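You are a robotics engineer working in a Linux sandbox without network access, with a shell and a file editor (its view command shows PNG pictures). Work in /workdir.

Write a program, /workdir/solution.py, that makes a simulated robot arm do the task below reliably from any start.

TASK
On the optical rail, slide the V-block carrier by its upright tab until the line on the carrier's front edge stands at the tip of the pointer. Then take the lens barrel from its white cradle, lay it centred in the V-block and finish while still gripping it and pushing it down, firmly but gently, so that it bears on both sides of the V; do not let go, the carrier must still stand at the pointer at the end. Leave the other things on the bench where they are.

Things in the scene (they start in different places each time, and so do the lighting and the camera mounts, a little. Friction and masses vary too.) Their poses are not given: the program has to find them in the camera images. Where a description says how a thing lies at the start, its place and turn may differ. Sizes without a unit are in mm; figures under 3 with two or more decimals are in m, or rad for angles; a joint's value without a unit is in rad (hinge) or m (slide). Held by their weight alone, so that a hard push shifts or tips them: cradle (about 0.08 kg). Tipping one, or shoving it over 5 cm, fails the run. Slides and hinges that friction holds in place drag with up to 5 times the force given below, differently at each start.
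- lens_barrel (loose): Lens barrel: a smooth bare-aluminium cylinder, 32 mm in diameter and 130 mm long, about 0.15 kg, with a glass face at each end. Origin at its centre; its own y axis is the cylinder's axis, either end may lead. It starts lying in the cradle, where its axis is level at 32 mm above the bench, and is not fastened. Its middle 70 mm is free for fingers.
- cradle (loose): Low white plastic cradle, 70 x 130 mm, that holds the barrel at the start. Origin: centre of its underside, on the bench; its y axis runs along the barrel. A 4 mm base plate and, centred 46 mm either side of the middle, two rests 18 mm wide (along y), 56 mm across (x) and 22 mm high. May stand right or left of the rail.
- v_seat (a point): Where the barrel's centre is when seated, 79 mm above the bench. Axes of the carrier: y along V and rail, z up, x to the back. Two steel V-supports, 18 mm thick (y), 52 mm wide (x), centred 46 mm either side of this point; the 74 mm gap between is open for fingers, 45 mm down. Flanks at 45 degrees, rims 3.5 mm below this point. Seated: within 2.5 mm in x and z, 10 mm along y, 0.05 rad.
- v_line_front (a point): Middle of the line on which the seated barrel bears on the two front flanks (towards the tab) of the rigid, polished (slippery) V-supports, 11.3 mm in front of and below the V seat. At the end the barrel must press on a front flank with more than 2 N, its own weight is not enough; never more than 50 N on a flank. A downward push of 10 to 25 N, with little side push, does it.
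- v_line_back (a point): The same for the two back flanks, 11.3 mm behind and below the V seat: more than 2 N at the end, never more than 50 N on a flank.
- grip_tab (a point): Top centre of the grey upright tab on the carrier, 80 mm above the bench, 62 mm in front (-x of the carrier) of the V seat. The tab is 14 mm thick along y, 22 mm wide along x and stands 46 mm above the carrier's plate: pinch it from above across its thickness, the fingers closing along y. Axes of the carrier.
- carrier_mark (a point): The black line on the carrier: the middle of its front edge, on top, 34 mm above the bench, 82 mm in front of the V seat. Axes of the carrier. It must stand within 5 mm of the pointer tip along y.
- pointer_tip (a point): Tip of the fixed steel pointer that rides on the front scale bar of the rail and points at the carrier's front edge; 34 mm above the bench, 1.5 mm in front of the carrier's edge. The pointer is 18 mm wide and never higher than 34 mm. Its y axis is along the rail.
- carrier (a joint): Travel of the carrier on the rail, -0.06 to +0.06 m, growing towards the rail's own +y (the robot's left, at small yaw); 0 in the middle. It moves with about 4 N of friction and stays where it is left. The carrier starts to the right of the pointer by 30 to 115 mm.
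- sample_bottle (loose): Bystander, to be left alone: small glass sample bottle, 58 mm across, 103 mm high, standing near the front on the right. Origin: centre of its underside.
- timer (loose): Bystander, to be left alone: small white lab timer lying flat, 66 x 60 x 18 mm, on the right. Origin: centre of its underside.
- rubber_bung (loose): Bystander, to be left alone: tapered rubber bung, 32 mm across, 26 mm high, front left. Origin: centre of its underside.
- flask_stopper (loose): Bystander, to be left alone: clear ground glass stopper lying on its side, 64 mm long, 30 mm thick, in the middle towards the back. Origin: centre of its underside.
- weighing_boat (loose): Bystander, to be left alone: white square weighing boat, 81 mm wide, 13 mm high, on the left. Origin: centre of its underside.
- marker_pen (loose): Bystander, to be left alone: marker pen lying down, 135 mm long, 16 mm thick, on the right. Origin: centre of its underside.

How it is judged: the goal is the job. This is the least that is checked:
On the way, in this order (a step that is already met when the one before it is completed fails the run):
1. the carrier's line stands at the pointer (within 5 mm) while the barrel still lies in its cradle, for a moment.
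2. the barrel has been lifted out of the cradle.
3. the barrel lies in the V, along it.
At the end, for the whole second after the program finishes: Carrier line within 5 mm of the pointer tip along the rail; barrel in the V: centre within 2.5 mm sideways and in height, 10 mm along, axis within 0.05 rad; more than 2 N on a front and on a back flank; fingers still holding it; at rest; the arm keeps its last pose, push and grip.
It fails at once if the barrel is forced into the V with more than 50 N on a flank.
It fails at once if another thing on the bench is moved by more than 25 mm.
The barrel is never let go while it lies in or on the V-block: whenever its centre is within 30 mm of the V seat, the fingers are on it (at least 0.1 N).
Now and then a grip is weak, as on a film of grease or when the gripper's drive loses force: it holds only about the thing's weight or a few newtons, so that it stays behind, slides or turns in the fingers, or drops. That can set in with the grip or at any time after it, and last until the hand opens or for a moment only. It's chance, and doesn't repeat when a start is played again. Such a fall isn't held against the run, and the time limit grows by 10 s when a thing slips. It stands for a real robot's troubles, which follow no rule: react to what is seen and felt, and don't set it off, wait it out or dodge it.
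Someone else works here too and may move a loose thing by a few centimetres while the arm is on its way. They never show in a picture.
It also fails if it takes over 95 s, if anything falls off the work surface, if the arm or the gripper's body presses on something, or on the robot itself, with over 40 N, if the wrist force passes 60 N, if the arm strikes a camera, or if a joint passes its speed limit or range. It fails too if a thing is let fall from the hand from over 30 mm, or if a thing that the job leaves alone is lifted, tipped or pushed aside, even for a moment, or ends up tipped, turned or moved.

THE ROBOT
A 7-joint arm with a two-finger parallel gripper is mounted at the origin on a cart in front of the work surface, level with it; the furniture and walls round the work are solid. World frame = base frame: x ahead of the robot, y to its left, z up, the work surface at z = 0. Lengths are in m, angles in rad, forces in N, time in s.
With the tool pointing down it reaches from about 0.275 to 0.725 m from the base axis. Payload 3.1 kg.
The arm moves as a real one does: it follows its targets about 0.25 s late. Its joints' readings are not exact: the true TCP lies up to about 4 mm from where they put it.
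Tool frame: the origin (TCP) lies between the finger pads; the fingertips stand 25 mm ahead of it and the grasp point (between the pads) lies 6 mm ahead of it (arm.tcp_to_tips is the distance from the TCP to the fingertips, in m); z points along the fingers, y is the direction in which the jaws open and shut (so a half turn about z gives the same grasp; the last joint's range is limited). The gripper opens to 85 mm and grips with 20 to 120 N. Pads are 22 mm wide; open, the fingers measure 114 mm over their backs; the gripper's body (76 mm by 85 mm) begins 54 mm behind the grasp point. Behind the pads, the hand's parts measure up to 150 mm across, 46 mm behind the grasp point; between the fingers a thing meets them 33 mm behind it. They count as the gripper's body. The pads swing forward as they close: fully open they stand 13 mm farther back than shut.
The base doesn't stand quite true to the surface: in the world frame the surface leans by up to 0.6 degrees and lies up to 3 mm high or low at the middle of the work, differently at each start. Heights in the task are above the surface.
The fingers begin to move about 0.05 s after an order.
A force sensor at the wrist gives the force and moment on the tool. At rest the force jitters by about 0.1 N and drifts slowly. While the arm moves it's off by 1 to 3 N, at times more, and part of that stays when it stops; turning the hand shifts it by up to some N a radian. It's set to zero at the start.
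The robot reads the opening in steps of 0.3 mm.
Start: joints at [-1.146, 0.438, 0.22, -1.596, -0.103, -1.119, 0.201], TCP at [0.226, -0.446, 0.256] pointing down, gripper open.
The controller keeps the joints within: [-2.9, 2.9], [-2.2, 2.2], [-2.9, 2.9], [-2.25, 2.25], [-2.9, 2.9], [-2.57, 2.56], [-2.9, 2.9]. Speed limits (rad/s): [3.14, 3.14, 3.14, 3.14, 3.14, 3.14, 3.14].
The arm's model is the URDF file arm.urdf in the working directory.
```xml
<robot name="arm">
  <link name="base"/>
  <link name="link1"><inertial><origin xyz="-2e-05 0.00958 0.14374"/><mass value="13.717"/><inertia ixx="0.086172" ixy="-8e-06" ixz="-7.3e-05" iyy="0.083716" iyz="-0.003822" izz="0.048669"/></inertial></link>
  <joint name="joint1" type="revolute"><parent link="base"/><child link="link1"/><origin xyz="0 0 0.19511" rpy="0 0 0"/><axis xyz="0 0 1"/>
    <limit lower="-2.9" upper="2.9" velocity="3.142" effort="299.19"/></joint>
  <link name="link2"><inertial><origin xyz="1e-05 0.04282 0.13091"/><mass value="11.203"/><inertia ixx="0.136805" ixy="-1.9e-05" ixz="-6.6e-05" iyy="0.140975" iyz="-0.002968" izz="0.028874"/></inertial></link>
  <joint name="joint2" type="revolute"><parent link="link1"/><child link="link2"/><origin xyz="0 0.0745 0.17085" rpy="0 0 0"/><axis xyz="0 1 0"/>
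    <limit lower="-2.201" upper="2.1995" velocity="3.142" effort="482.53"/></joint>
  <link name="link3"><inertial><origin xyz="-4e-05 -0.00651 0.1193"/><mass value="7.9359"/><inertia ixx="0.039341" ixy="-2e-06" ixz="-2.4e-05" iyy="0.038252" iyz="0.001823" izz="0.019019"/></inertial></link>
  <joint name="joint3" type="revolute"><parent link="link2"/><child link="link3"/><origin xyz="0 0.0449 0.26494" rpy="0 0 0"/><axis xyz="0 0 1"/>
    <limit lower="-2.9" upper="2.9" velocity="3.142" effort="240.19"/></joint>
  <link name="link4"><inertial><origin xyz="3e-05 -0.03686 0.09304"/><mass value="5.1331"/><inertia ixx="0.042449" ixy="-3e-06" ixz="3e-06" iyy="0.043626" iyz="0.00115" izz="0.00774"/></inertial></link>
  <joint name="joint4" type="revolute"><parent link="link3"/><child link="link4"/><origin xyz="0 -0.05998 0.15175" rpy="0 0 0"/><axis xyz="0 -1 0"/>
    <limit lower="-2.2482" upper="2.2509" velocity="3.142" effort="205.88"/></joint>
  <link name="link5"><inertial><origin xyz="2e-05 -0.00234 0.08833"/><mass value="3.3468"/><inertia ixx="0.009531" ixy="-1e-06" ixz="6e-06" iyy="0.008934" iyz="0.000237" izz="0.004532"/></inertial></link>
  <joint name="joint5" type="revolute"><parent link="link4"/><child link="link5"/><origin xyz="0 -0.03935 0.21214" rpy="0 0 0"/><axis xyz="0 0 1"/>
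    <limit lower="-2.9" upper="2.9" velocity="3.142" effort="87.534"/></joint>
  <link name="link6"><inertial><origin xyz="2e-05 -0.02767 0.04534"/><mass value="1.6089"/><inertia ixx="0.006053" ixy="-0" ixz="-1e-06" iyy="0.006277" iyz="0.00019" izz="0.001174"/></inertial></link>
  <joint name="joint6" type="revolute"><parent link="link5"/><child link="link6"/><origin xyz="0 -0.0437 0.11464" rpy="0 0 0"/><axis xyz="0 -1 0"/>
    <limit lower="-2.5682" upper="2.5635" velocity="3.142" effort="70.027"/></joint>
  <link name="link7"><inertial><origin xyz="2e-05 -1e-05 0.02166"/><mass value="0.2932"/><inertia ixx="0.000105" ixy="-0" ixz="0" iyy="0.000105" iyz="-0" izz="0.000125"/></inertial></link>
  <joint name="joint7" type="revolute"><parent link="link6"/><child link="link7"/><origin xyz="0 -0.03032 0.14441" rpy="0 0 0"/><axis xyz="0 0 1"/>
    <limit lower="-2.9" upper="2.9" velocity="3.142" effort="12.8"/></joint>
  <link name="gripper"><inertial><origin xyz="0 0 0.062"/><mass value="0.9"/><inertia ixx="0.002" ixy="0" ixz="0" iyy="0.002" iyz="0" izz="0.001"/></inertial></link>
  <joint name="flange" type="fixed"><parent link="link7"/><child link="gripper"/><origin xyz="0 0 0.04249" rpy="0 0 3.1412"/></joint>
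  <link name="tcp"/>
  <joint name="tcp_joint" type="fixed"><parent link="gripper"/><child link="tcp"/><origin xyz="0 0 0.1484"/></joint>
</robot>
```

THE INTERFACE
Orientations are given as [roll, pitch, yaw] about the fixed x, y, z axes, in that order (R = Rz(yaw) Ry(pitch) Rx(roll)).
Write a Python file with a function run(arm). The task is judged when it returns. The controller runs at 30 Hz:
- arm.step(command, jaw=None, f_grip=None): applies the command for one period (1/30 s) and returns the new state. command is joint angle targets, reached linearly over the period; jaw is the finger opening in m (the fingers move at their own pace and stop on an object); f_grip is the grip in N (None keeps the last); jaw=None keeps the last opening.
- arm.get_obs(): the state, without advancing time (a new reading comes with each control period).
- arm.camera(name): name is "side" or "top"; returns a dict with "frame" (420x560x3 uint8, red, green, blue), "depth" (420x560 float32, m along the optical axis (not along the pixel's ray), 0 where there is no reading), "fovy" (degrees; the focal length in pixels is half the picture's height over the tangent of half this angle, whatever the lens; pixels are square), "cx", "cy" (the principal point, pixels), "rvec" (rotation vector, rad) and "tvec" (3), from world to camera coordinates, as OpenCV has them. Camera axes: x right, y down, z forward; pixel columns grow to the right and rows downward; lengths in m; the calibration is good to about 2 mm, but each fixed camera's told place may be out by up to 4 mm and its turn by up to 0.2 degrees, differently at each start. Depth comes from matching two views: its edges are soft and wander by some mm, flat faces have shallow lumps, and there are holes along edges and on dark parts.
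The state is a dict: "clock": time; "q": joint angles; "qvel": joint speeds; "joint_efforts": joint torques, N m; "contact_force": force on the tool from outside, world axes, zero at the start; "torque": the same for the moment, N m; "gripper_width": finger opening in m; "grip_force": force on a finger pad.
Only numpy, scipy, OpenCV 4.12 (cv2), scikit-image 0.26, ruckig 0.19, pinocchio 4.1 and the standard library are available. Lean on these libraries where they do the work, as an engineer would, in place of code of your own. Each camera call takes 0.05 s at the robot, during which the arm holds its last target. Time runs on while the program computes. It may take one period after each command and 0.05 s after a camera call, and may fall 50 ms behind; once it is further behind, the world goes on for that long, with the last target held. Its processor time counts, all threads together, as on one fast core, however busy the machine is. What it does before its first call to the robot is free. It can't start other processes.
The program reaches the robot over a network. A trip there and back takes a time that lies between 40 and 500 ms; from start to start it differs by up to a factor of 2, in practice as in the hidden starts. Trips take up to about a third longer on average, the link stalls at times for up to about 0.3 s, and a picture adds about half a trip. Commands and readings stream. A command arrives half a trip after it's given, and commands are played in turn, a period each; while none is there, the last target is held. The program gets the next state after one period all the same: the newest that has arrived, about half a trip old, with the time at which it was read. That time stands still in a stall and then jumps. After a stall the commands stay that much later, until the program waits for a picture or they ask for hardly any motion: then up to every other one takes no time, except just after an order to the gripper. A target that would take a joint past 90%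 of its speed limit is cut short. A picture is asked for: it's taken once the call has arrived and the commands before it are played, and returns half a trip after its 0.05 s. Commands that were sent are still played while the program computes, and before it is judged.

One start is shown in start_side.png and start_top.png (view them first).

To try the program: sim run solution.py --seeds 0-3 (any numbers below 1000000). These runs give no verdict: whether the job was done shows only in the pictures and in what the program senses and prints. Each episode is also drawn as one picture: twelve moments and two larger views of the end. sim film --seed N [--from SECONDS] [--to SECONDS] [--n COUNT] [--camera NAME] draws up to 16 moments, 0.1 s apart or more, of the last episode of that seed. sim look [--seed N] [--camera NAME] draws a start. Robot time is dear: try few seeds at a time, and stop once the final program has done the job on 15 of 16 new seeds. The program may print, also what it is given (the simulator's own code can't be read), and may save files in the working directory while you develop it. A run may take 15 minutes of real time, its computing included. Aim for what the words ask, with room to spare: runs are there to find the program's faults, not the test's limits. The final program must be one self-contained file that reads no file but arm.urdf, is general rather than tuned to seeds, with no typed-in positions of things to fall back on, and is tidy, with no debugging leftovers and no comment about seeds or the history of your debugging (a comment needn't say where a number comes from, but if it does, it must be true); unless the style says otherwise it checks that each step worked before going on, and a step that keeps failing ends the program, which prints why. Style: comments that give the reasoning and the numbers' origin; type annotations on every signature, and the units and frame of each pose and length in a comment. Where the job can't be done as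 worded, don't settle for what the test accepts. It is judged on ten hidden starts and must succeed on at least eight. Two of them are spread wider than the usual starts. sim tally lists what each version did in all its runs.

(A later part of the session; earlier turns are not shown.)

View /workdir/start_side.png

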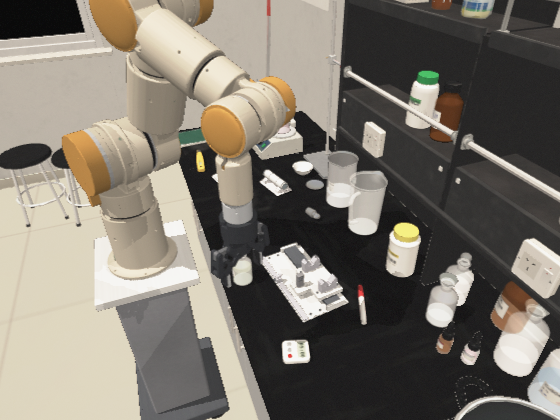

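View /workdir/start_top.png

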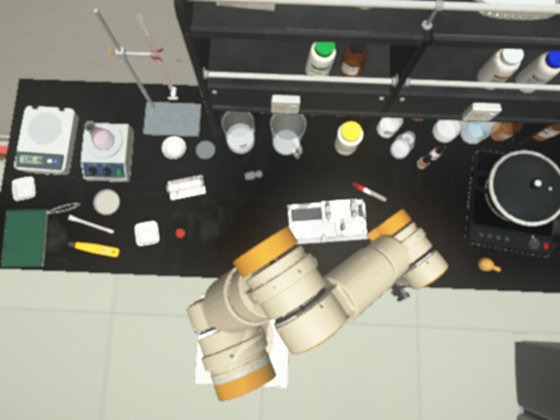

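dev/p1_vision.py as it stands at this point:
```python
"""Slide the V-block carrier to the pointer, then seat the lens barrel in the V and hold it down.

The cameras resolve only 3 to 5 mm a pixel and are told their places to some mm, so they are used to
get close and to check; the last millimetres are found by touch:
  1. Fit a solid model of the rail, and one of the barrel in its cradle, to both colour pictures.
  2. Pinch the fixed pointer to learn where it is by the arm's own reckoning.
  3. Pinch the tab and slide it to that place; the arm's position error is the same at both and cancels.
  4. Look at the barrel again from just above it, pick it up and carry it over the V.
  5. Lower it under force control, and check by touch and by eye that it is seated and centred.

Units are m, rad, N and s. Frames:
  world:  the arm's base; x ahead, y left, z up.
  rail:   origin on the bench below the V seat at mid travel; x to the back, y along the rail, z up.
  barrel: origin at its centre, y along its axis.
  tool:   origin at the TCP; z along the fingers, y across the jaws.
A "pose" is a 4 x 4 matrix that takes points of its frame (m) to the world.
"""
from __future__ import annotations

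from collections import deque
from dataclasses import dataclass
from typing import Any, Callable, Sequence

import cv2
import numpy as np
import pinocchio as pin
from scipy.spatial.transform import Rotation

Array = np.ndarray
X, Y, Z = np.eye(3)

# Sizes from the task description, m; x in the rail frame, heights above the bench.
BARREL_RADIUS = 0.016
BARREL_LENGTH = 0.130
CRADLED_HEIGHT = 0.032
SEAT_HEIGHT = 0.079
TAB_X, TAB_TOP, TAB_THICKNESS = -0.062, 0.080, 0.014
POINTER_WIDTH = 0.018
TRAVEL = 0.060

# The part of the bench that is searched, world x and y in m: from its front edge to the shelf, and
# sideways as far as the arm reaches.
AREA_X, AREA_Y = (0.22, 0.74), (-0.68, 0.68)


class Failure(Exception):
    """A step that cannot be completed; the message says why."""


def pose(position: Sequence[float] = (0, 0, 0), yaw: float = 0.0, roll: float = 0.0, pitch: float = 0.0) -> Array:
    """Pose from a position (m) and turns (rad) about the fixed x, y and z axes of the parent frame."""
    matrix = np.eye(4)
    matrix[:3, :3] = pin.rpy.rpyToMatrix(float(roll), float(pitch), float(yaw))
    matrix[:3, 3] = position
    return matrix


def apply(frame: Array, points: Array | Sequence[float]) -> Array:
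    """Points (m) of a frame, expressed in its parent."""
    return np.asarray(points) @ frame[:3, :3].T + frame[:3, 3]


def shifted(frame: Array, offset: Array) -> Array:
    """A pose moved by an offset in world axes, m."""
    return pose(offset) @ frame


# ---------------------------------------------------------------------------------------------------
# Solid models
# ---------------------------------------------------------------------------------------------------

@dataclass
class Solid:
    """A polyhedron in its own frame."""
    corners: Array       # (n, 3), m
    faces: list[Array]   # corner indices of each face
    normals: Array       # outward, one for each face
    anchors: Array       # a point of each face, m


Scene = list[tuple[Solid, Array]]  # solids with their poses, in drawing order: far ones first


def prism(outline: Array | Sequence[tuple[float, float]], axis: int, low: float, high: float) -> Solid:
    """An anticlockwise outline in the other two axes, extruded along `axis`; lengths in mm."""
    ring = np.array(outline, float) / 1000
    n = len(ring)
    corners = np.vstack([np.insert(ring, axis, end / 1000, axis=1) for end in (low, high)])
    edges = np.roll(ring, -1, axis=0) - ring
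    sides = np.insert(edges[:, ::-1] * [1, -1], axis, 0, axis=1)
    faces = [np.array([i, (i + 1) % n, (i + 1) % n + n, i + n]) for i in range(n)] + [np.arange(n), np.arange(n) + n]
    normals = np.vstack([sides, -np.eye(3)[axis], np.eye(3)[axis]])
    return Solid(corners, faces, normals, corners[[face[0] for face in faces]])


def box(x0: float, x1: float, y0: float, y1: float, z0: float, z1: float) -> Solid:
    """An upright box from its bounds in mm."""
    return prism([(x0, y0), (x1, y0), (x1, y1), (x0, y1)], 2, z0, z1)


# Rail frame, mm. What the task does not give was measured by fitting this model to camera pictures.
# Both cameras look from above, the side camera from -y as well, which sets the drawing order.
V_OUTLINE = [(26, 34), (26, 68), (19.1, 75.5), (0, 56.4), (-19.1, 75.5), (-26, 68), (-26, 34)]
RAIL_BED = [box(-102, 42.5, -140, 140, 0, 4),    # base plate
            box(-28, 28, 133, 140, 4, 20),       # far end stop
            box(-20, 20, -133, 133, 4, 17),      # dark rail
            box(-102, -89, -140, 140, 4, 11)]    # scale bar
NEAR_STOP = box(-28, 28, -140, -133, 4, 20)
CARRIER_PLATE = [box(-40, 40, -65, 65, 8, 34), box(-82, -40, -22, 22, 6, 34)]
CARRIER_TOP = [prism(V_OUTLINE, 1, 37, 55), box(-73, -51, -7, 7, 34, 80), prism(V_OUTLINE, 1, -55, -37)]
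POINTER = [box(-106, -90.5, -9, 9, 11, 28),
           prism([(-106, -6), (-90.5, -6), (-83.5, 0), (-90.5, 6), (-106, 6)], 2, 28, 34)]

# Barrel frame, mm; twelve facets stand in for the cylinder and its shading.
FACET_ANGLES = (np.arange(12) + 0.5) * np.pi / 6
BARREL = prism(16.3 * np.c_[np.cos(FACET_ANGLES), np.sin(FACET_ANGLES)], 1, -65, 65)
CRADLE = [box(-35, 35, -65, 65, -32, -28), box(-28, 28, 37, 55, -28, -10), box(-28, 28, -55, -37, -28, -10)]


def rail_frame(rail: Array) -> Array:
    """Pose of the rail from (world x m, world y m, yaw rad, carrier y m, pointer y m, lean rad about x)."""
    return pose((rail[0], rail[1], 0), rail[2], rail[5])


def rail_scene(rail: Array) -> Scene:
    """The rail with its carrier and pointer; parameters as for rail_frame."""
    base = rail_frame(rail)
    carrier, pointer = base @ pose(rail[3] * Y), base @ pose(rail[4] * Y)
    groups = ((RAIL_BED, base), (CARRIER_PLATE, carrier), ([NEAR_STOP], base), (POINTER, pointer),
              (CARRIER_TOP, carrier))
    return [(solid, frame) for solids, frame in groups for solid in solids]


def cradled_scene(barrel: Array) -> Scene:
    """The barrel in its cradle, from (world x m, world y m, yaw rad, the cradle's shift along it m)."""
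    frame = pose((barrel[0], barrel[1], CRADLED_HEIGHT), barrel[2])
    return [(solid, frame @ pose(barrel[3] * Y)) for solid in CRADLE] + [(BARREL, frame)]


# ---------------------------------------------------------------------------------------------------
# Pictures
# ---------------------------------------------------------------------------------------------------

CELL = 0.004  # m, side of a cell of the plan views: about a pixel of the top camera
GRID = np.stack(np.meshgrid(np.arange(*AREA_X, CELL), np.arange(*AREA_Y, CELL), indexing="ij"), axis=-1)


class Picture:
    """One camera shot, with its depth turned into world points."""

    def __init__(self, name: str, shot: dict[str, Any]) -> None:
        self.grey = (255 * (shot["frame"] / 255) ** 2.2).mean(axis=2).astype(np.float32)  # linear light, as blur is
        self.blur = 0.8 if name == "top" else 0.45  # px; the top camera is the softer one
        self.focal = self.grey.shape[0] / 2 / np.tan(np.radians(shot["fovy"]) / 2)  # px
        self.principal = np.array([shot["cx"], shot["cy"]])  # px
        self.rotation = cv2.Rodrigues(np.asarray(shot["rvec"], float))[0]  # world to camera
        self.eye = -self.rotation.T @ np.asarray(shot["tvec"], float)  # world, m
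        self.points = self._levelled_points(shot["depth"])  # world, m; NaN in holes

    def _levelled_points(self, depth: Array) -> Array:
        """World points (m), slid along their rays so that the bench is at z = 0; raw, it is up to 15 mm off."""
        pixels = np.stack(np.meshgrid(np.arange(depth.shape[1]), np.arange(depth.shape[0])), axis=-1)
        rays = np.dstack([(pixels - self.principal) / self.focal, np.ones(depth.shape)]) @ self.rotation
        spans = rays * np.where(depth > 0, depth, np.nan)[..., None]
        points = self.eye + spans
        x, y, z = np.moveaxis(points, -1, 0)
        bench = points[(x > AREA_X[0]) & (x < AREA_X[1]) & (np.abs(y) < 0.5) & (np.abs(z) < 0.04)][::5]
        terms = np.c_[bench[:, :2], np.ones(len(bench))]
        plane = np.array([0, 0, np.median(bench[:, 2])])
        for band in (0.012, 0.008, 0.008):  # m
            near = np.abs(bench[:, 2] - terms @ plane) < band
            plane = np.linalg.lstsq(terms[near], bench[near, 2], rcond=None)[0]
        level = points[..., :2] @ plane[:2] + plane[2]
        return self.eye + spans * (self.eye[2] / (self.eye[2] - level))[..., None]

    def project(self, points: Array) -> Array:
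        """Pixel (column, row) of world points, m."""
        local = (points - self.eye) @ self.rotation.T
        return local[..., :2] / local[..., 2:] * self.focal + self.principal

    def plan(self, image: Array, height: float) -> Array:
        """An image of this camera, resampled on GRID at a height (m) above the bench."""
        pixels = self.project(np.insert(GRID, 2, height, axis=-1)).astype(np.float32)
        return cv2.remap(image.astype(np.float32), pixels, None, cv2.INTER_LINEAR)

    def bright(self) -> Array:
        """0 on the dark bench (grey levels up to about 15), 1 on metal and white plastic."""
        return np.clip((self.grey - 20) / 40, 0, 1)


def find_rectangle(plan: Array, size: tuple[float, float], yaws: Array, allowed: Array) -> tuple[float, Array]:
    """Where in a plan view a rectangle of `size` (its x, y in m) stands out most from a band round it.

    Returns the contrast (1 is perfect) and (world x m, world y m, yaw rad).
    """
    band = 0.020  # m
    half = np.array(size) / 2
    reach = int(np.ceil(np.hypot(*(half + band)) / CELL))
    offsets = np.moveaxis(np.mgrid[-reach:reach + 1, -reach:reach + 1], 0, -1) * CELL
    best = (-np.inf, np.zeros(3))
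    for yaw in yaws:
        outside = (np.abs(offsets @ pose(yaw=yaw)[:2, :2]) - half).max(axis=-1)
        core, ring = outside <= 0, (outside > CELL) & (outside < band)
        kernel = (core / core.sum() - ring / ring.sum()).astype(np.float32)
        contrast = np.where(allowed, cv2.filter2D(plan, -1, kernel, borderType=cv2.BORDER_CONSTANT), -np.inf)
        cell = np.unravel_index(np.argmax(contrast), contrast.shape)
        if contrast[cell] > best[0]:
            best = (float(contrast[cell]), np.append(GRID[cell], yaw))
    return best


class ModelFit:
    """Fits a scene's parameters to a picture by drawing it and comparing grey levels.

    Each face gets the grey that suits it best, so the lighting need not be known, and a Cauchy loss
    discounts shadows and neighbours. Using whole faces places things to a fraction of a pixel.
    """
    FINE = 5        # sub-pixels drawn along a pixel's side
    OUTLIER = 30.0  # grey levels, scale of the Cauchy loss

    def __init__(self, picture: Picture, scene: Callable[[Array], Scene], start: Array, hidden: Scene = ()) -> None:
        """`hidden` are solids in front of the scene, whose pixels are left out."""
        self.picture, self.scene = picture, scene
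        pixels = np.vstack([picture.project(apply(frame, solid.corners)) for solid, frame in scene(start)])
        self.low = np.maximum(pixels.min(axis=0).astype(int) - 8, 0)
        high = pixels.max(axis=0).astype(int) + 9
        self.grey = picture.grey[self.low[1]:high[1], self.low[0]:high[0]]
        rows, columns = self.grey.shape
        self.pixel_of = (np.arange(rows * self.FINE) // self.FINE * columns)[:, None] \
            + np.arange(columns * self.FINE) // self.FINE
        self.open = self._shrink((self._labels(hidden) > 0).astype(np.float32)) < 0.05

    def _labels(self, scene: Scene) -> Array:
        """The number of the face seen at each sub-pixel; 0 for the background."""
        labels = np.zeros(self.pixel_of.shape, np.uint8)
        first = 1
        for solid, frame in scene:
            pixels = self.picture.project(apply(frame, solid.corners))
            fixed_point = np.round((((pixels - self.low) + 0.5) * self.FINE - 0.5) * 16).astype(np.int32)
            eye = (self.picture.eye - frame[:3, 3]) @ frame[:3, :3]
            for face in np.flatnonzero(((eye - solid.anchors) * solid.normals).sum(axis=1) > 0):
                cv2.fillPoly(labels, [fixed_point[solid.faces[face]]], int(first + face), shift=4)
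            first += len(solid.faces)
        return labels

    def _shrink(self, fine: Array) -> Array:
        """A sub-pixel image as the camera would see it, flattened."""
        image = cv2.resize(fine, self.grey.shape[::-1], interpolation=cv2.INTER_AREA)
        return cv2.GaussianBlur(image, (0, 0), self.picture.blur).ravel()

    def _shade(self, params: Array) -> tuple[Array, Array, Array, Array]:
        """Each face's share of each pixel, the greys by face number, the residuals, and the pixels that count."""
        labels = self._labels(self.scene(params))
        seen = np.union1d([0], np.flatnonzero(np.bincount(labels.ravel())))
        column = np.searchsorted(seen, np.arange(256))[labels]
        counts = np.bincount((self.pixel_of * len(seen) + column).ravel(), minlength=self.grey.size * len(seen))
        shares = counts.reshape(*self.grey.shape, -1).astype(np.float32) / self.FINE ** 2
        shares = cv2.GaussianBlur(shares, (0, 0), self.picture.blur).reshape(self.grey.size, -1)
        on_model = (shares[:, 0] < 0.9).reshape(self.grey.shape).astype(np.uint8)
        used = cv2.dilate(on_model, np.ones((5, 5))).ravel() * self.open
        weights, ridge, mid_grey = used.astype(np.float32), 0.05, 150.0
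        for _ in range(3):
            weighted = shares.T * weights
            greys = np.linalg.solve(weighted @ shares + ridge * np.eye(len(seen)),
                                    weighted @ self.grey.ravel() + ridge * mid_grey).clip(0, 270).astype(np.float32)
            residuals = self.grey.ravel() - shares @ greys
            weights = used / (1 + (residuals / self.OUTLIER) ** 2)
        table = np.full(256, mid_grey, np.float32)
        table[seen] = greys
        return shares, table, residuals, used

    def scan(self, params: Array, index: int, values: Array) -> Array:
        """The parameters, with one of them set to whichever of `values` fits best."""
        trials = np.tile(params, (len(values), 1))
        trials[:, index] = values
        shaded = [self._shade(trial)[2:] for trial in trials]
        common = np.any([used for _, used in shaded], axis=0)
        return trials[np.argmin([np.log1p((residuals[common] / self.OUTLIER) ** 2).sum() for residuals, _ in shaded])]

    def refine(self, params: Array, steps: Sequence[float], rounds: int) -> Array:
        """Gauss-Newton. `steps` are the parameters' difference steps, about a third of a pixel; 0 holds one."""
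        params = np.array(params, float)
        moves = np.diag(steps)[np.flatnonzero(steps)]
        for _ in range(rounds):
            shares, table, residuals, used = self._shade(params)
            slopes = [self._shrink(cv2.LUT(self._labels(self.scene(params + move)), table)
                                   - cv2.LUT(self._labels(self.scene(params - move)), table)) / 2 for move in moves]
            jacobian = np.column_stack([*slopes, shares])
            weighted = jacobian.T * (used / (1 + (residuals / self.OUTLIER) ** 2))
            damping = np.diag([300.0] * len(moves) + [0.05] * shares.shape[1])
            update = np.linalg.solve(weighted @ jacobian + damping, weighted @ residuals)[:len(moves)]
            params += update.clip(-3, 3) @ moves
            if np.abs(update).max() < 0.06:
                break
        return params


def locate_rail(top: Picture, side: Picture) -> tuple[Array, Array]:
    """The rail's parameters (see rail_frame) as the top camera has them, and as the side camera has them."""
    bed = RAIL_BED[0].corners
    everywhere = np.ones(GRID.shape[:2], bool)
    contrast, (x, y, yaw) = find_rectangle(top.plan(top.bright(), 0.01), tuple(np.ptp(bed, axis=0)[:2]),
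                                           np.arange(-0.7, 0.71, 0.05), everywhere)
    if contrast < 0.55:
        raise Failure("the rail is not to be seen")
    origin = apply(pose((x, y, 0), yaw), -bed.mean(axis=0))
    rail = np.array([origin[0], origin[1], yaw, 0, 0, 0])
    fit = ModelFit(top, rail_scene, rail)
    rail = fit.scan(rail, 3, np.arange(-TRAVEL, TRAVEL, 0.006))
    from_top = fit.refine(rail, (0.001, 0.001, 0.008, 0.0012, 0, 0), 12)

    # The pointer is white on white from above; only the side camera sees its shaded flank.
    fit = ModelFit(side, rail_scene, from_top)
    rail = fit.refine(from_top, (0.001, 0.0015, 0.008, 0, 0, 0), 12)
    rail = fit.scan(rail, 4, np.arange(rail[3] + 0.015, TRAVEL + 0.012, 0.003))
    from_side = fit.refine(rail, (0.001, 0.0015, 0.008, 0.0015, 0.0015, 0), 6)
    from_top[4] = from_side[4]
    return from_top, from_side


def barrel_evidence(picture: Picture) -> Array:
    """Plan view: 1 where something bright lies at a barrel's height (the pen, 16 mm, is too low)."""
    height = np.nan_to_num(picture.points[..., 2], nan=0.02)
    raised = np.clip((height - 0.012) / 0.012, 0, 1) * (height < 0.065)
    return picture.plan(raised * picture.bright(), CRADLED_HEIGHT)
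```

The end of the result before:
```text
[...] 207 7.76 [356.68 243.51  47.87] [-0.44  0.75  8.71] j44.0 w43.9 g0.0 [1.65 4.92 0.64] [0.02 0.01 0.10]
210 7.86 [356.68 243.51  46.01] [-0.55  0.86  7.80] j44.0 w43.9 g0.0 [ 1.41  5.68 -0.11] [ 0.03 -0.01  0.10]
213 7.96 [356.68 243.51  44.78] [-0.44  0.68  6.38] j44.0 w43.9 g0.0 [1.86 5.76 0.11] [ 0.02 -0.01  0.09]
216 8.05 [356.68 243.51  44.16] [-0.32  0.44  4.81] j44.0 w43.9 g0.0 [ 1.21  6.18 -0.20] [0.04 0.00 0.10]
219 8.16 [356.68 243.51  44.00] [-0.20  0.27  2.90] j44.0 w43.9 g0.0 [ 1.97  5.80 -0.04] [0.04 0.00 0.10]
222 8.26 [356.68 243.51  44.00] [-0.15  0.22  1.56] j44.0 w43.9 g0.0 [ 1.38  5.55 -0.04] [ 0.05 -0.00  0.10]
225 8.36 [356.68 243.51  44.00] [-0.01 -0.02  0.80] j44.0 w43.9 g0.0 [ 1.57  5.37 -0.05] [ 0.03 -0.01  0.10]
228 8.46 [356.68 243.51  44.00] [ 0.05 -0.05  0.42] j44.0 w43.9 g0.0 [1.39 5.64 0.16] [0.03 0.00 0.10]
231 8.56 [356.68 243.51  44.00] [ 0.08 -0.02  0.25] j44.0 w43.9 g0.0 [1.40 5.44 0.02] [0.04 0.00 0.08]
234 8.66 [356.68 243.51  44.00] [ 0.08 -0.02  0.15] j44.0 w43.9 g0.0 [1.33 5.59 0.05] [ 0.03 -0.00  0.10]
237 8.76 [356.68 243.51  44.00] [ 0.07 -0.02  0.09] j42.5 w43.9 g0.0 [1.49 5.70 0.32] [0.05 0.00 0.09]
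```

```bash
cd /workdir/dev; python - <<'E'
s=open('p1_vision.py').read()
s=s.replace('''    """Pose of the rail from (world x m, world y m, yaw rad, carrier y m, pointer y m, lean rad about x)."""
    return pose((rail[0], rail[1], 0), rail[2], rail[5])''','''    """Pose of the rail from (world x m, world y m, yaw rad, the carrier's and the pointer's rail y m)."""
    return pose((rail[0], rail[1], 0), rail[2])''')
s=s.replace("origin[1], yaw, 0, 0, 0]","origin[1], yaw, 0, 0]").replace("0.0012, 0, 0)","0.0012, 0)").replace("0.008, 0, 0, 0)","0.008, 0, 0)").replace("0.0015, 0.0015, 0), 6","0.0015, 0.0015), 6")
s=s.replace('''    def __init__(self, picture: Picture, scene: Callable[[Array], Scene], start: Array, hidden: Scene = ()) -> None:
        """`hidden` are solids in front of the scene, whose pixels are left out."""''','''    def __init__(self, picture: Picture, scene: Callable[[Array], Scene], starts: Sequence[Array],
                 hidden: Scene = ()) -> None:
        """Works on the part of the picture round `starts`, leaving out the pixels of the `hidden` solids."""''')
s=s.replace("for solid, frame in scene(start)])","\n                            for start in starts for solid, frame in scene(start)])").replace("corners)) \n","corners))\n")
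s=s.replace("rail_scene, rail)","rail_scene, [rail])").replace("rail_scene, from_top)","rail_scene, [from_top])")
a=s.index("    def scan(");b=s.index("    def refine(")
s=s[:a]+'''    def best(self, trials: Sequence[Array]) -> Array:
        """Whichever of these sets of parameters fits best."""
        shaded = [self._shade(trial)[2:] for trial in trials]
        common = np.any([used for _, used in shaded], axis=0)
        return trials[np.argmin([np.log1p((residuals[common] / self.OUTLIER) ** 2).sum() for residuals, _ in shaded])]

    def scan(self, params: Array, index: int, values: Array) -> Array:
        """The parameters, with one of them set to whichever of `values` fits best."""
        trials = np.tile(params, (len(values), 1))
        trials[:, index] = values
        return self.best(trials)

'''+s[b:]
s=s.replace('''BARREL = prism(16.3 * np.c_[np.cos(FACET_ANGLES), np.sin(FACET_ANGLES)], 1, -65, 65)''','''CIRCLE = np.c_[np.cos(FACET_ANGLES), np.sin(FACET_ANGLES)]
BARREL = [prism(16.3 * CIRCLE, 1, -65, 65)]''')
s=s.replace("+ [(BARREL, frame)]","+ [(solid, frame) for solid in BARREL]")
open('p1_vision.py','w').write(s)
E
cat > p3_task.py <<'E'


# ---------------------------------------------------------------------------------------------------
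# The job
# ---------------------------------------------------------------------------------------------------

TRAVEL_HEIGHT = 0.20
BARREL_GRIP = 60.0
PUSH = 17.0


def travel(robot: Robot, goal: Array) -> None:
    """Rise, swing across at travelling height and come down to a tool pose."""
    if robot.target[2, 3] < TRAVEL_HEIGHT - 0.02:
        robot.move(shifted(robot.target, (TRAVEL_HEIGHT - robot.target[2, 3]) * Z), 0.3)
    seed = robot.home.copy()
    seed[0] = np.arctan2(goal[1, 3], goal[0, 3])
    seed[6] = seed[0] - np.arctan2(goal[1, 0], goal[0, 0])
    robot.swing(robot.inverse(shifted(goal, (TRAVEL_HEIGHT - goal[2, 3]) * Z), seed))
    robot.move(goal, 0.25)


def lower(robot, goal, speed, limit=4.0):
    robot.settle(0.001); robot.wait(0.2); robot.tare()
    way = goal[:3, 3] - robot.target[:3, 3]
    n = int(np.ceil(np.linalg.norm(way) / speed / PERIOD)); start = robot.target
    for i in range(n + 12):
        robot.send(shifted(start, way * min(1, (i + 1) / n)))
        if np.linalg.norm(robot.wrench()[:3]) > limit:
            robot.send(shifted(robot.target, (robot.tcp[2, 3] - robot.target[2, 3]) * Z))
            return False
    return True


def run(arm):
    r = Robot(arm); r.stand_aside(); top, side = r.look('top'), r.look('side')
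    a, b = locate_rail(top, side); print(a.round(4), b.round(4))
    ray = b[:2] - side.eye[:2]; ray /= np.linalg.norm(ray); nrm = np.array([ray[1], -ray[0], 0])
    off = nrm * (nrm[:2] @ (b - a)[:2]) / 2
    B = shifted(rail_frame(a), off); ax, ay = B[:3, 0], B[:3, 1]
    P = hand_down(apply(B, (-.100, a[4], .017 + TIPS)), a[2]); r.jaw = .042
    travel(r, shifted(P, .024 * Z)); r.move(shifted(P, .01 * Z), .03)
    if not lower(r, P, .01): print('bump'); r.move(shifted(r.target, .004 * Z), .02); r.wait(.4)
    r.tare()
    while r.jaw > .012 and abs(r.wrench(1)[:3] @ ay) < 1.5 and r.state['grip_force'] < 1: r.jaw -= .015 * PERIOD; r.wait(PERIOD)
    r.wait(.3); yp = (r.tcp[:3, 3] - B[:3, 3]) @ ay + np.sign(r.wrench()[:3] @ ay) * max(r.width - .018, 0) / 2
    print('pointer', len(arm.log), r.width, r.wrench().round(1), round(yp - a[4], 4))
    off = off + ay * (yp - a[4]); B = shifted(rail_frame(a), off)
    r.jaw = .042; r.wait(.3); r.move(shifted(r.target, .072 * Z), .2)
    T = hand_down(apply(B, (TAB_X, a[3], .058 + TIPS)), a[2])
    r.move(shifted(T, .031 * Z - .003 * ay), .2); r.move(shifted(T, -.003 * ay), .06); r.move(T, .02); r.settle(); r.wait(.2); r.tare(); print('tab', len(arm.log))
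    r.grip = 60
    while r.jaw > .0138: r.jaw = max(.0138, r.jaw - .04 * PERIOD); r.wait(PERIOD)
    r.wait(.3); print('slide', len(arm.log), r.width, r.state['grip_force'], r.wrench().round(1))
    r.move(shifted(T, ay * (a[4] - a[3] - .001)), .06, lambda: np.linalg.norm(r.wrench()[:3]) > 40); r.wait(.4)
    for _ in range(150):
        e = a[4] - (r.tcp[:3, 3] - B[:3, 3]) @ ay
        if e < .0006: break
        r.send(shifted(r.target, ay * np.clip(e, .0012, .005) * PERIOD))
    r.send(shifted(r.target, r.tcp[:3, 3] - r.target[:3, 3])); r.wait(.5)
    print('slid', len(arm.log), r.wrench().round(1), round(a[4] - (r.tcp[:3, 3] - B[:3, 3]) @ ay, 4), r.width)
    r.jaw = .042; r.wait(.3); r.move(shifted(r.target, .12 * Z), .3); r.stand_aside()
    top, side = r.look('top'), r.look('side'); a2, b2 = locate_rail(top, side); print('seen', round(a2[3] - a2[4], 4), round(b2[3] - b2[4], 4))
    c, p = find_rectangle((barrel_evidence(top) + barrel_evidence(side)) / 2, (.032, .13), np.arange(-np.pi / 2, np.pi / 2, .1), np.ones(GRID.shape[:2], bool))
    x = np.append(p, 0); x = ModelFit(top, cradled_scene, [x]).refine(x, (.001, .001, .02, 0), 15); print('barrel', c, x.round(4))
    G = hand_down(np.r_[x[:2], .032 + GRASP] + off, x[2] + np.pi / 2); r.jaw = .064
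    travel(r, shifted(G, .05 * Z)); r.settle(.002); r.look('side'); r.look('top')
    print('lower', lower(r, G, .03), len(arm.log)); r.grip = BARREL_GRIP
    while r.jaw > .026: r.jaw -= .06 * PERIOD; r.wait(PERIOD)
    r.jaw = 0.; r.wait(.4); print('grip', len(arm.log), r.width, r.state['grip_force'], r.wrench().round(1))
    r.move(shifted(r.target, .05 * Z), .1)
    S = hand_down(apply(B, (0, a[4], .079 + GRASP)), a[2] + np.pi / 2)
    travel(r, shifted(S, .06 * Z)); r.settle(.002); r.look('side'); print(r.width)
    r.move(shifted(S, .016 * Z), .08)
    print('touch', lower(r, shifted(S, -.012 * Z), .006, 2.5), len(arm.log), (r.tcp[:3, 3] - S[:3, 3]) @ B[:3, :3])
    R = B[:3, :3]
    for i in range(210):
        w = r.wrench(); f = w[:3] @ R
        v = np.clip(np.array([.2, .1, .1]) * (f - [0, 0, PUSH]), -2, 2) / 1000
        r.send(shifted(r.target, R @ v * PERIOD))
        if i % 10 == 0: print(i, f.round(1), (w[3:] @ R).round(2), ((r.tcp[:3, 3] - S[:3, 3]) @ R * 1000).round(1), ((r.target[:3, 3] - S[:3, 3]) @ R * 1000).round(1))
    r.look('side'); r.look('top'); r.wait(.5); print(r.wrench().round(1))
E
cat p1_vision.py p2_robot.py p3_task.py rec.py > x.py; cd ..; sim run dev/x.py --seeds 2-5
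```

```text
seed 2: ran (47.83 s, 1.0 s of it while the program computed)
  peaks (forces smoothed over 0.04 s; joint_speed as a share of its limit): {'wrist_N': 32.79, 'joint_speed': 0.46}
  printed:
    [ 0.5984 -0.216  -0.1668 -0.0413  0.027 ] [ 0.5958 -0.2111 -0.1672 -0.0431  0.027 ]
    pointer 246 0.021546000000000003 [-0.9  6.9  5.7  1.5  0.2  0.1] 0.0025
    tab 365
    slide 396 0.014098000000000001 8.004658408463001 [-0.6 -9.4 -5.2 -1.7  0.1  0.1]
    slid 535 [ -6.2 -10.1  26.3  -2.    1.2  -0. ] 0.0003 0.014098000000000001
    seen -0.006 -0.0074
    barrel 0.7899961471557617 [ 0.4529  0.0866 -0.351   0.    ]
    lower True 810
    grip 841 0.030590000000000003 59.32985186576843 [-1.8  1.   7.4  0.1  0.4 -0. ]
    0.030324
    touch False 1099 [-3.61615683e-04 -2.07806614e-05 -4.37564113e-04]
    0 [-2.2  0.6  3.8] [0.09 0.42 0.02] [-0.5 -0.1 -0.6] [-0.   0.  -0.4]
    10 [-9.   2.9 19.8] [0.55 1.7  0.14] [-0.7 -0.2 -1. ] [-0.5  0.1 -0.5]
    20 [-8.9  2.8 19.6] [0.56 1.71 0.14] [-0.7 -0.2 -1. ] [-1.1  0.2 -0.4]
    30 [-4.6  2.3 22.2] [0.41 0.89 0.17] [-0.9 -0.2 -1.1] [-1.5  0.2 -0.3]
    40 [-4.1  2.3 28.8] [0.44 0.77 0.19] [-0.9 -0.2 -1.2] [-1.8  0.3  0. ]
    50 [-2.2  1.4 27.1] [0.27 0.42 0.18] [-0.9 -0.1 -1.2] [-2.   0.4  0.4]
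    60 [-0.3  0.2 22.8] [0.07 0.04 0.18] [-0.9 -0.1 -1.1] [-2.1  0.4  0.7]
    70 [ 0.8 -0.2 20.1] [-0.03 -0.16  0.19] [-0.9 -0.1 -1.1] [-2.   0.4  0.8]
    80 [ 1.  -0.2 19.5] [-0.06 -0.19  0.19] [-0.9 -0.1 -1.1] [-2.   0.4  0.9]
    90 [ 0.8 -0.2 19.2] [-0.06 -0.19  0.18] [-0.9 -0.1 -1.1] [-1.9  0.4  1. ]
    100 [ 0.9 -0.1 19.3] [-0.06 -0.18  0.18] [-0.9 -0.1 -1.1] [-1.9  0.4  1.1]
    110 [ 0.8 -0.2 19.4] [-0.06 -0.2   0.18] [-0.9 -0.1 -1.1] [-1.8  0.4  1.2]
    120 [ 0.9 -0.2 19.4] [-0.06 -0.2   0.18] [-0.9 -0.1 -1.1] [-1.8  0.4  1.3]
    130 [ 1.  -0.2 19.3] [-0.05 -0.2   0.18] [-0.9 -0.1 -1.1] [-1.7  0.4  1.3]
    140 [ 0.9 -0.1 19.2] [-0.06 -0.19  0.17] [-0.9 -0.1 -1.1] [-1.6  0.4  1.4]
    150 [ 0.9 -0.2 19.4] [-0.06 -0.2   0.19] [-0.9 -0.1 -1.1] [-1.6  0.4  1.5]
    160 [ 0.8 -0.1 19.2] [-0.07 -0.19  0.19] [-0.9 -0.1 -1.1] [-1.5  0.4  1.6]
    170 [ 0.8 -0.1 19.4] [-0.06 -0.2   0.19] [-0.9 -0.1 -1.1] [-1.5  0.4  1.6]
    180 [ 1.  -0.  19.2] [-0.06 -0.2   0.18] [-0.9 -0.1 -1.1] [-1.4  0.3  1.7]
    190 [ 0.9 -0.2 19.5] [-0.05 -0.2   0.19] [-0.9 -0.1 -1.1] [-1.4  0.3  1.8]
    200 [ 0.8 -0.1 19.3] [-0.06 -0.18  0.19] [-0.9 -0.1 -1.1] [-1.3  0.3  1.9]
    [ 0.7 -0.4 19.3 -0.1 -0.2  0.2]
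    data/r7560168.pkl
seed 3: ran (46.68 s, 0.88 s of it while the program computed)
  peaks (forces smoothed over 0.04 s; joint_speed as a share of its limit): {'wrist_N': 27.08, 'joint_speed': 0.47}
  printed:
    [ 0.571   0.1276  0.0327 -0.04    0.0201] [ 0.5705  0.1238  0.0309 -0.0412  0.0201]
    pointer 252 0.031122 [-4.   7.5  6.2  1.6  0.8  0.1] 0.0077
    tab 368
    slide 399 0.013832 6.618108227849007 [ 0.7 -8.1 -1.3 -1.6 -0.2  0. ]
    slid 533 [ -5.1 -11.8  14.6  -2.3   1.   -0.1] 0.0004 0.013832
    seen -0.007 -0.0083
    barrel 0.8078094124794006 [ 0.498  -0.2083 -0.5846  0.    ]
    lower True 800
    grip 831 0.030324 59.28429186344147 [-0.6  1.1  6.8  0.2  0.1  0. ]
    0.030324
    touch False 1066 [-3.46560862e-04 -2.70765566e-05  2.59908633e-03]
    0 [-2.3 -0.   4.5] [-0.02  0.47 -0.05] [-0.4 -0.   2.5] [-0.  -0.   2.7]
    10 [-5.9  0.6 11.1] [ 0.05  1.14 -0.08] [-0.6 -0.1  2.2] [-0.4  0.   2.5]
    20 [-4.3  0.9 11.9] [ 0.15  0.82 -0.12] [-0.7 -0.1  2.1] [-0.7  0.   2.3]
    30 [-4.3  0.8 16.1] [ 0.14  0.84 -0.1 ] [-0.7 -0.1  2.1] [-1.   0.1  2.2]
    40 [-4.1  0.8 19.5] [ 0.14  0.84 -0.08] [-0.7 -0.1  2.1] [-1.3  0.1  2.2]
    50 [-4.2  1.  22.6] [ 0.16  0.79 -0.07] [-0.7 -0.1  2. ] [-1.6  0.1  2.3]
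    60 [-3.5  1.  25.1] [ 0.2   0.71 -0.1 ] [-0.8 -0.1  2. ] [-1.8  0.2  2.6]
    70 [-3.1  1.2 27. ] [ 0.23  0.59 -0.09] [-0.8 -0.1  2. ] [-2.   0.2  2.9]
    80 [-2.1  1.6 28.3] [ 0.27  0.46 -0.08] [-0.8 -0.1  2. ] [-2.2  0.2  3.2]
    90 [-1.5  1.8 28.8] [ 0.29  0.33 -0.08] [-0.8 -0.1  2. ] [-2.4  0.3  3.6]
    100 [ 0.6  1.3 22.3] [ 0.25 -0.16 -0.09] [-0.8 -0.1  2. ] [-2.4  0.4  3.9]
    110 [ 1.4  1.3 20.1] [ 0.23 -0.28 -0.09] [-0.8 -0.1  2. ] [-2.3  0.4  4. ]
    120 [ 1.4  1.4 19.7] [ 0.24 -0.3  -0.08] [-0.8 -0.1  2. ] [-2.2  0.4  4.1]
    130 [ 1.4  1.4 19.7] [ 0.22 -0.3  -0.09] [-0.8 -0.1  2. ] [-2.1  0.5  4.2]
    140 [ 1.2  1.3 19.6] [ 0.23 -0.29 -0.08] [-0.8 -0.1  2. ] [-2.   0.5  4.3]
    150 [ 1.3  1.3 19.8] [ 0.23 -0.29 -0.09] [-0.8 -0.1  2. ] [-2.   0.6  4.4]
    160 [ 1.3  1.4 19.6] [ 0.22 -0.3  -0.09] [-0.8 -0.1  2. ] [-1.9  0.6  4.5]
    170 [ 1.5  1.3 19.7] [ 0.23 -0.3  -0.09] [-0.8 -0.1  2. ] [-1.8  0.7  4.6]
    180 [ 1.4  1.3 19.8] [ 0.23 -0.29 -0.09] [-0.8 -0.1  2. ] [-1.7  0.7  4.7]
    190 [ 1.5  1.4 19.7] [ 0.23 -0.3  -0.09] [-0.8 -0.1  2. ] [-1.6  0.8  4.8]
    200 [ 1.4  1.4 19.7] [ 0.23 -0.3  -0.08] [-0.8 -0.1  2. ] [-1.5  0.8  4.8]
    [ 1.4  1.5 19.6  0.2 -0.3 -0.1]
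    data/r6959884.pkl
seed 4: ran (46.73 s, 0.83 s of it while the program computed)
  peaks (forces smoothed over 0.04 s; joint_speed as a share of its limit): {'wrist_N': 21.11, 'joint_speed': 0.46}
  printed:
    [ 0.5228 -0.2209 -0.1713 -0.0312  0.05  ] [ 0.5271 -0.2199 -0.1667 -0.0328  0.05  ]
    pointer 258 0.021546000000000003 [-0.8  7.9  7.1  1.7  0.2  0.1] 0.0025
    tab 378
    slide 409 0.013832 5.922950059175491 [-0.   0.5  0.8  0.   0.   0.1]
    slid 558 [ -3.4 -10.8  15.6  -2.2   0.7   0. ] 0.0005 0.013832
    seen -0.0072 -0.0089
    barrel 0.8394354581832886 [ 0.5972  0.0684 -0.1431  0.    ]
    lower True 823
    grip 854 0.030590000000000003 59.34373140335083 [-0.7  0.   5.2  0.1  0.2  0. ]
    0.030590000000000003
    touch False 1078 [ 0.00063025 -0.0001649   0.00507689]
    0 [ 1.6 -0.   2.5] [-0.02 -0.31  0.02] [ 0.7 -0.2  5. ] [ 0.  -0.   5.1]
    10 [ 4.8 -0.   7.3] [-0.03 -0.91  0.04] [ 1.4 -0.2  4.2] [0.2 0.  4.7]
    20 [ 5.  -0.2  6.6] [-0.04 -0.95  0.02] [ 1.4 -0.2  4.2] [ 0.6 -0.   4.3]
    30 [ 5.1 -0.3  6.6] [-0.05 -0.96  0.02] [ 1.4 -0.2  4.2] [ 0.9 -0.   4. ]
    40 [ 5.7 -0.3  9.1] [-0.02 -1.07  0.03] [ 1.6 -0.2  4. ] [ 1.2 -0.   3.6]
    50 [ 7.2  0.  11.8] [-0.03 -1.35  0.02] [ 1.8 -0.2  3.7] [ 1.7 -0.   3.4]
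    60 [ 6.9  0.2 11.2] [-0.02 -1.27  0.02] [ 2.2 -0.2  3.4] [ 2.1 -0.   3.3]
    70 [ 6.1  0.1 10.3] [-0.02 -1.17  0.02] [ 2.5 -0.2  3. ] [ 2.5 -0.   3. ]
    80 [5.7 0.  9.7] [-0.01 -1.11  0.03] [ 2.9 -0.2  2.6] [ 2.9 -0.   2.8]
    90 [5.6 0.1 9.3] [-0.03 -1.03  0.03] [ 3.2 -0.2  2.3] [3.3 0.  2.6]
    100 [5.3 0.5 8.6] [ 0.1  -1.    0.03] [ 3.6 -0.2  1.9] [3.7 0.  2.3]
    110 [5.1 0.2 8.4] [ 0.03 -0.96  0.03] [ 4.  -0.3  1.6] [4. 0. 2.]
    120 [4.9 0.3 8.1] [-0.01 -0.93  0.04] [ 4.3 -0.3  1.3] [4.3 0.  1.7]
    130 [3.8 0.4 9.9] [ 0.07 -0.74  0.12] [ 4.5 -0.3  1. ] [4.7 0.  1.4]
    140 [ 2.1  1.6 13.3] [ 0.3  -0.39  0.17] [ 4.6 -0.4  0.9] [4.8 0.1 1.3]
    150 [ 1.2  2.1 15.6] [ 0.43 -0.22  0.18] [ 4.6 -0.4  0.9] [4.9 0.1 1.2]
    160 [ 0.5  2.5 16.9] [ 0.49 -0.1   0.18] [ 4.6 -0.4  0.9] [5.  0.2 1.2]
    170 [ 0.4  2.6 17.3] [ 0.51 -0.04  0.2 ] [ 4.6 -0.4  0.9] [5.  0.3 1.2]
    180 [ 0.4  2.7 17.4] [ 0.52 -0.05  0.19] [ 4.6 -0.4  0.9] [5.1 0.4 1.2]
    190 [ 0.3  2.9 17.5] [ 0.52 -0.06  0.19] [ 4.6 -0.4  0.9] [5.1 0.5 1.2]
    200 [ 0.4  2.7 17.1] [ 0.53 -0.04  0.19] [ 4.6 -0.4  0.9] [5.1 0.6 1.2]
    [ 0.6  2.6 17.   0.5 -0.1  0.2]
    data/r1705722.pkl
seed 5: ran (47.93 s, 0.92 s of it while the program computed)
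  peaks (forces smoothed over 0.04 s; joint_speed as a share of its limit): {'wrist_N': 26.87, 'joint_speed': 0.47}
  printed:
    [ 0.5222  0.1925 -0.0893 -0.0443  0.0372] [ 0.5223  0.1988 -0.0887 -0.0453  0.0372]
    pointer 291 0.017556000000000002 [-1.4  1.5  3.6  0.5  0.3  0. ] 0.0004
    tab 412
    slide 443 0.014098000000000001 7.985717207193375 [-0.6 -0.8  1.1  0.   0.1  0.1]
    slid 593 [-10.1  -8.3  23.5  -1.4   2.   -0.1] 0.0004 0.014098000000000001
    seen -0.008 -0.0074
    barrel 0.8143182396888733 [ 0.5238 -0.0632 -0.2882  0.    ]
    lower True 876
    grip 907 0.030324 59.22003149986267 [-0.7  0.8  7.2  0.2  0.2 -0. ]
    0.030324
    touch False 1098 [ 0.00033485 -0.00026247  0.01186554]
    0 [-0.4 -0.6  3.3] [ 0.06  0.04 -0.01] [ 0.3 -0.3 11.7] [-0. -0. 12.]
    10 [-0.6 -1.2  6.5] [0.09 0.12 0.02] [ 0.4 -0.4 11.2] [-0.  -0.  11.7]
    20 [-0.5 -1.1  6.7] [0.06 0.12 0.02] [ 0.4 -0.3 11.2] [-0.1 -0.1 11.3]
    30 [-0.7 -1.3  6.6] [0.07 0.13 0.02] [ 0.4 -0.3 11.1] [-0.1 -0.1 11. ]
    40 [-0.8 -1.3  6.6] [0.07 0.12 0.02] [ 0.4 -0.4 11.1] [-0.2 -0.2 10.6]
    50 [-0.2 -1.4  7.4] [ 0.06  0.01 -0.  ] [ 0.3 -0.4 11. ] [-0.2 -0.2 10.3]
    60 [-0.1 -1.7  7.6] [0.02 0.05 0.01] [ 0.3 -0.4 10.9] [-0.2 -0.3 10. ]
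    70 [-0.3 -1.4  6.6] [0.05 0.05 0.01] [ 0.3 -0.4 10.5] [-0.2 -0.3  9.7]
    80 [ 0.4 -1.7  6.5] [-0.01 -0.1  -0.03] [ 0.3 -0.4 10.1] [-0.2 -0.4  9.3]
    90 [ 0.1 -1.6  7.4] [ 0.04  0.   -0.01] [ 0.3 -0.4  9.9] [-0.2 -0.4  9. ]
    100 [ 0.3 -1.7  6.9] [ 0.   -0.06 -0.02] [ 0.3 -0.5  9.5] [-0.1 -0.5  8.7]
    110 [-0.3 -0.8  6.1] [ 0.11  0.02 -0.01] [ 0.3 -0.6  9. ] [-0.2 -0.5  8.3]
    120 [-0.2 -1.1  7.6] [ 0.14  0.01 -0.01] [ 0.3 -0.7  8.7] [-0.2 -0.6  8. ]
    130 [ 0.  -0.9  7. ] [ 0.14 -0.04 -0.02] [ 0.3 -0.8  8.3] [-0.2 -0.6  7.7]
    140 [ 0.5 -1.3  6.3] [ 0.03 -0.13 -0.04] [ 0.3 -0.8  8. ] [-0.2 -0.6  7.3]
    150 [-0.  -1.3  7.5] [ 0.1  -0.01 -0.02] [ 0.3 -0.9  7.7] [-0.1 -0.7  7. ]
    160 [ 0.3 -1.7  7.2] [ 0.   -0.08 -0.03] [ 0.3 -0.9  7.4] [-0.1 -0.7  6.7]
    170 [ 0.3 -1.8  7.1] [-0.04 -0.1  -0.02] [ 0.3 -0.9  7. ] [-0.1 -0.8  6.4]
    180 [ 0.1 -2.   9.5] [-0.08 -0.    0.06] [ 0.4 -0.9  6.9] [-0.1 -0.8  6.1]
    190 [-0.3 -2.1 11.3] [-0.09  0.09  0.1 ] [ 0.5 -0.9  6.9] [-0.1 -0.9  5.9]
    200 [-0.9 -2.  13. ] [-0.06  0.19  0.14] [ 0.5 -0.9  6.8] [-0.2 -1.   5.7]
    [-2.  -0.9 15.4  0.2  0.4  0.2]
    data/r6164408.pkl
seed 2 drawn, picture: /workdir/pics/film_15_2.png
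seed 3 drawn, picture: /workdir/pics/film_15_3.png
seed 4 drawn, picture: /workdir/pics/film_15_4.png
seed 5 drawn, picture: /workdir/pics/film_15_5.png
4 run
```

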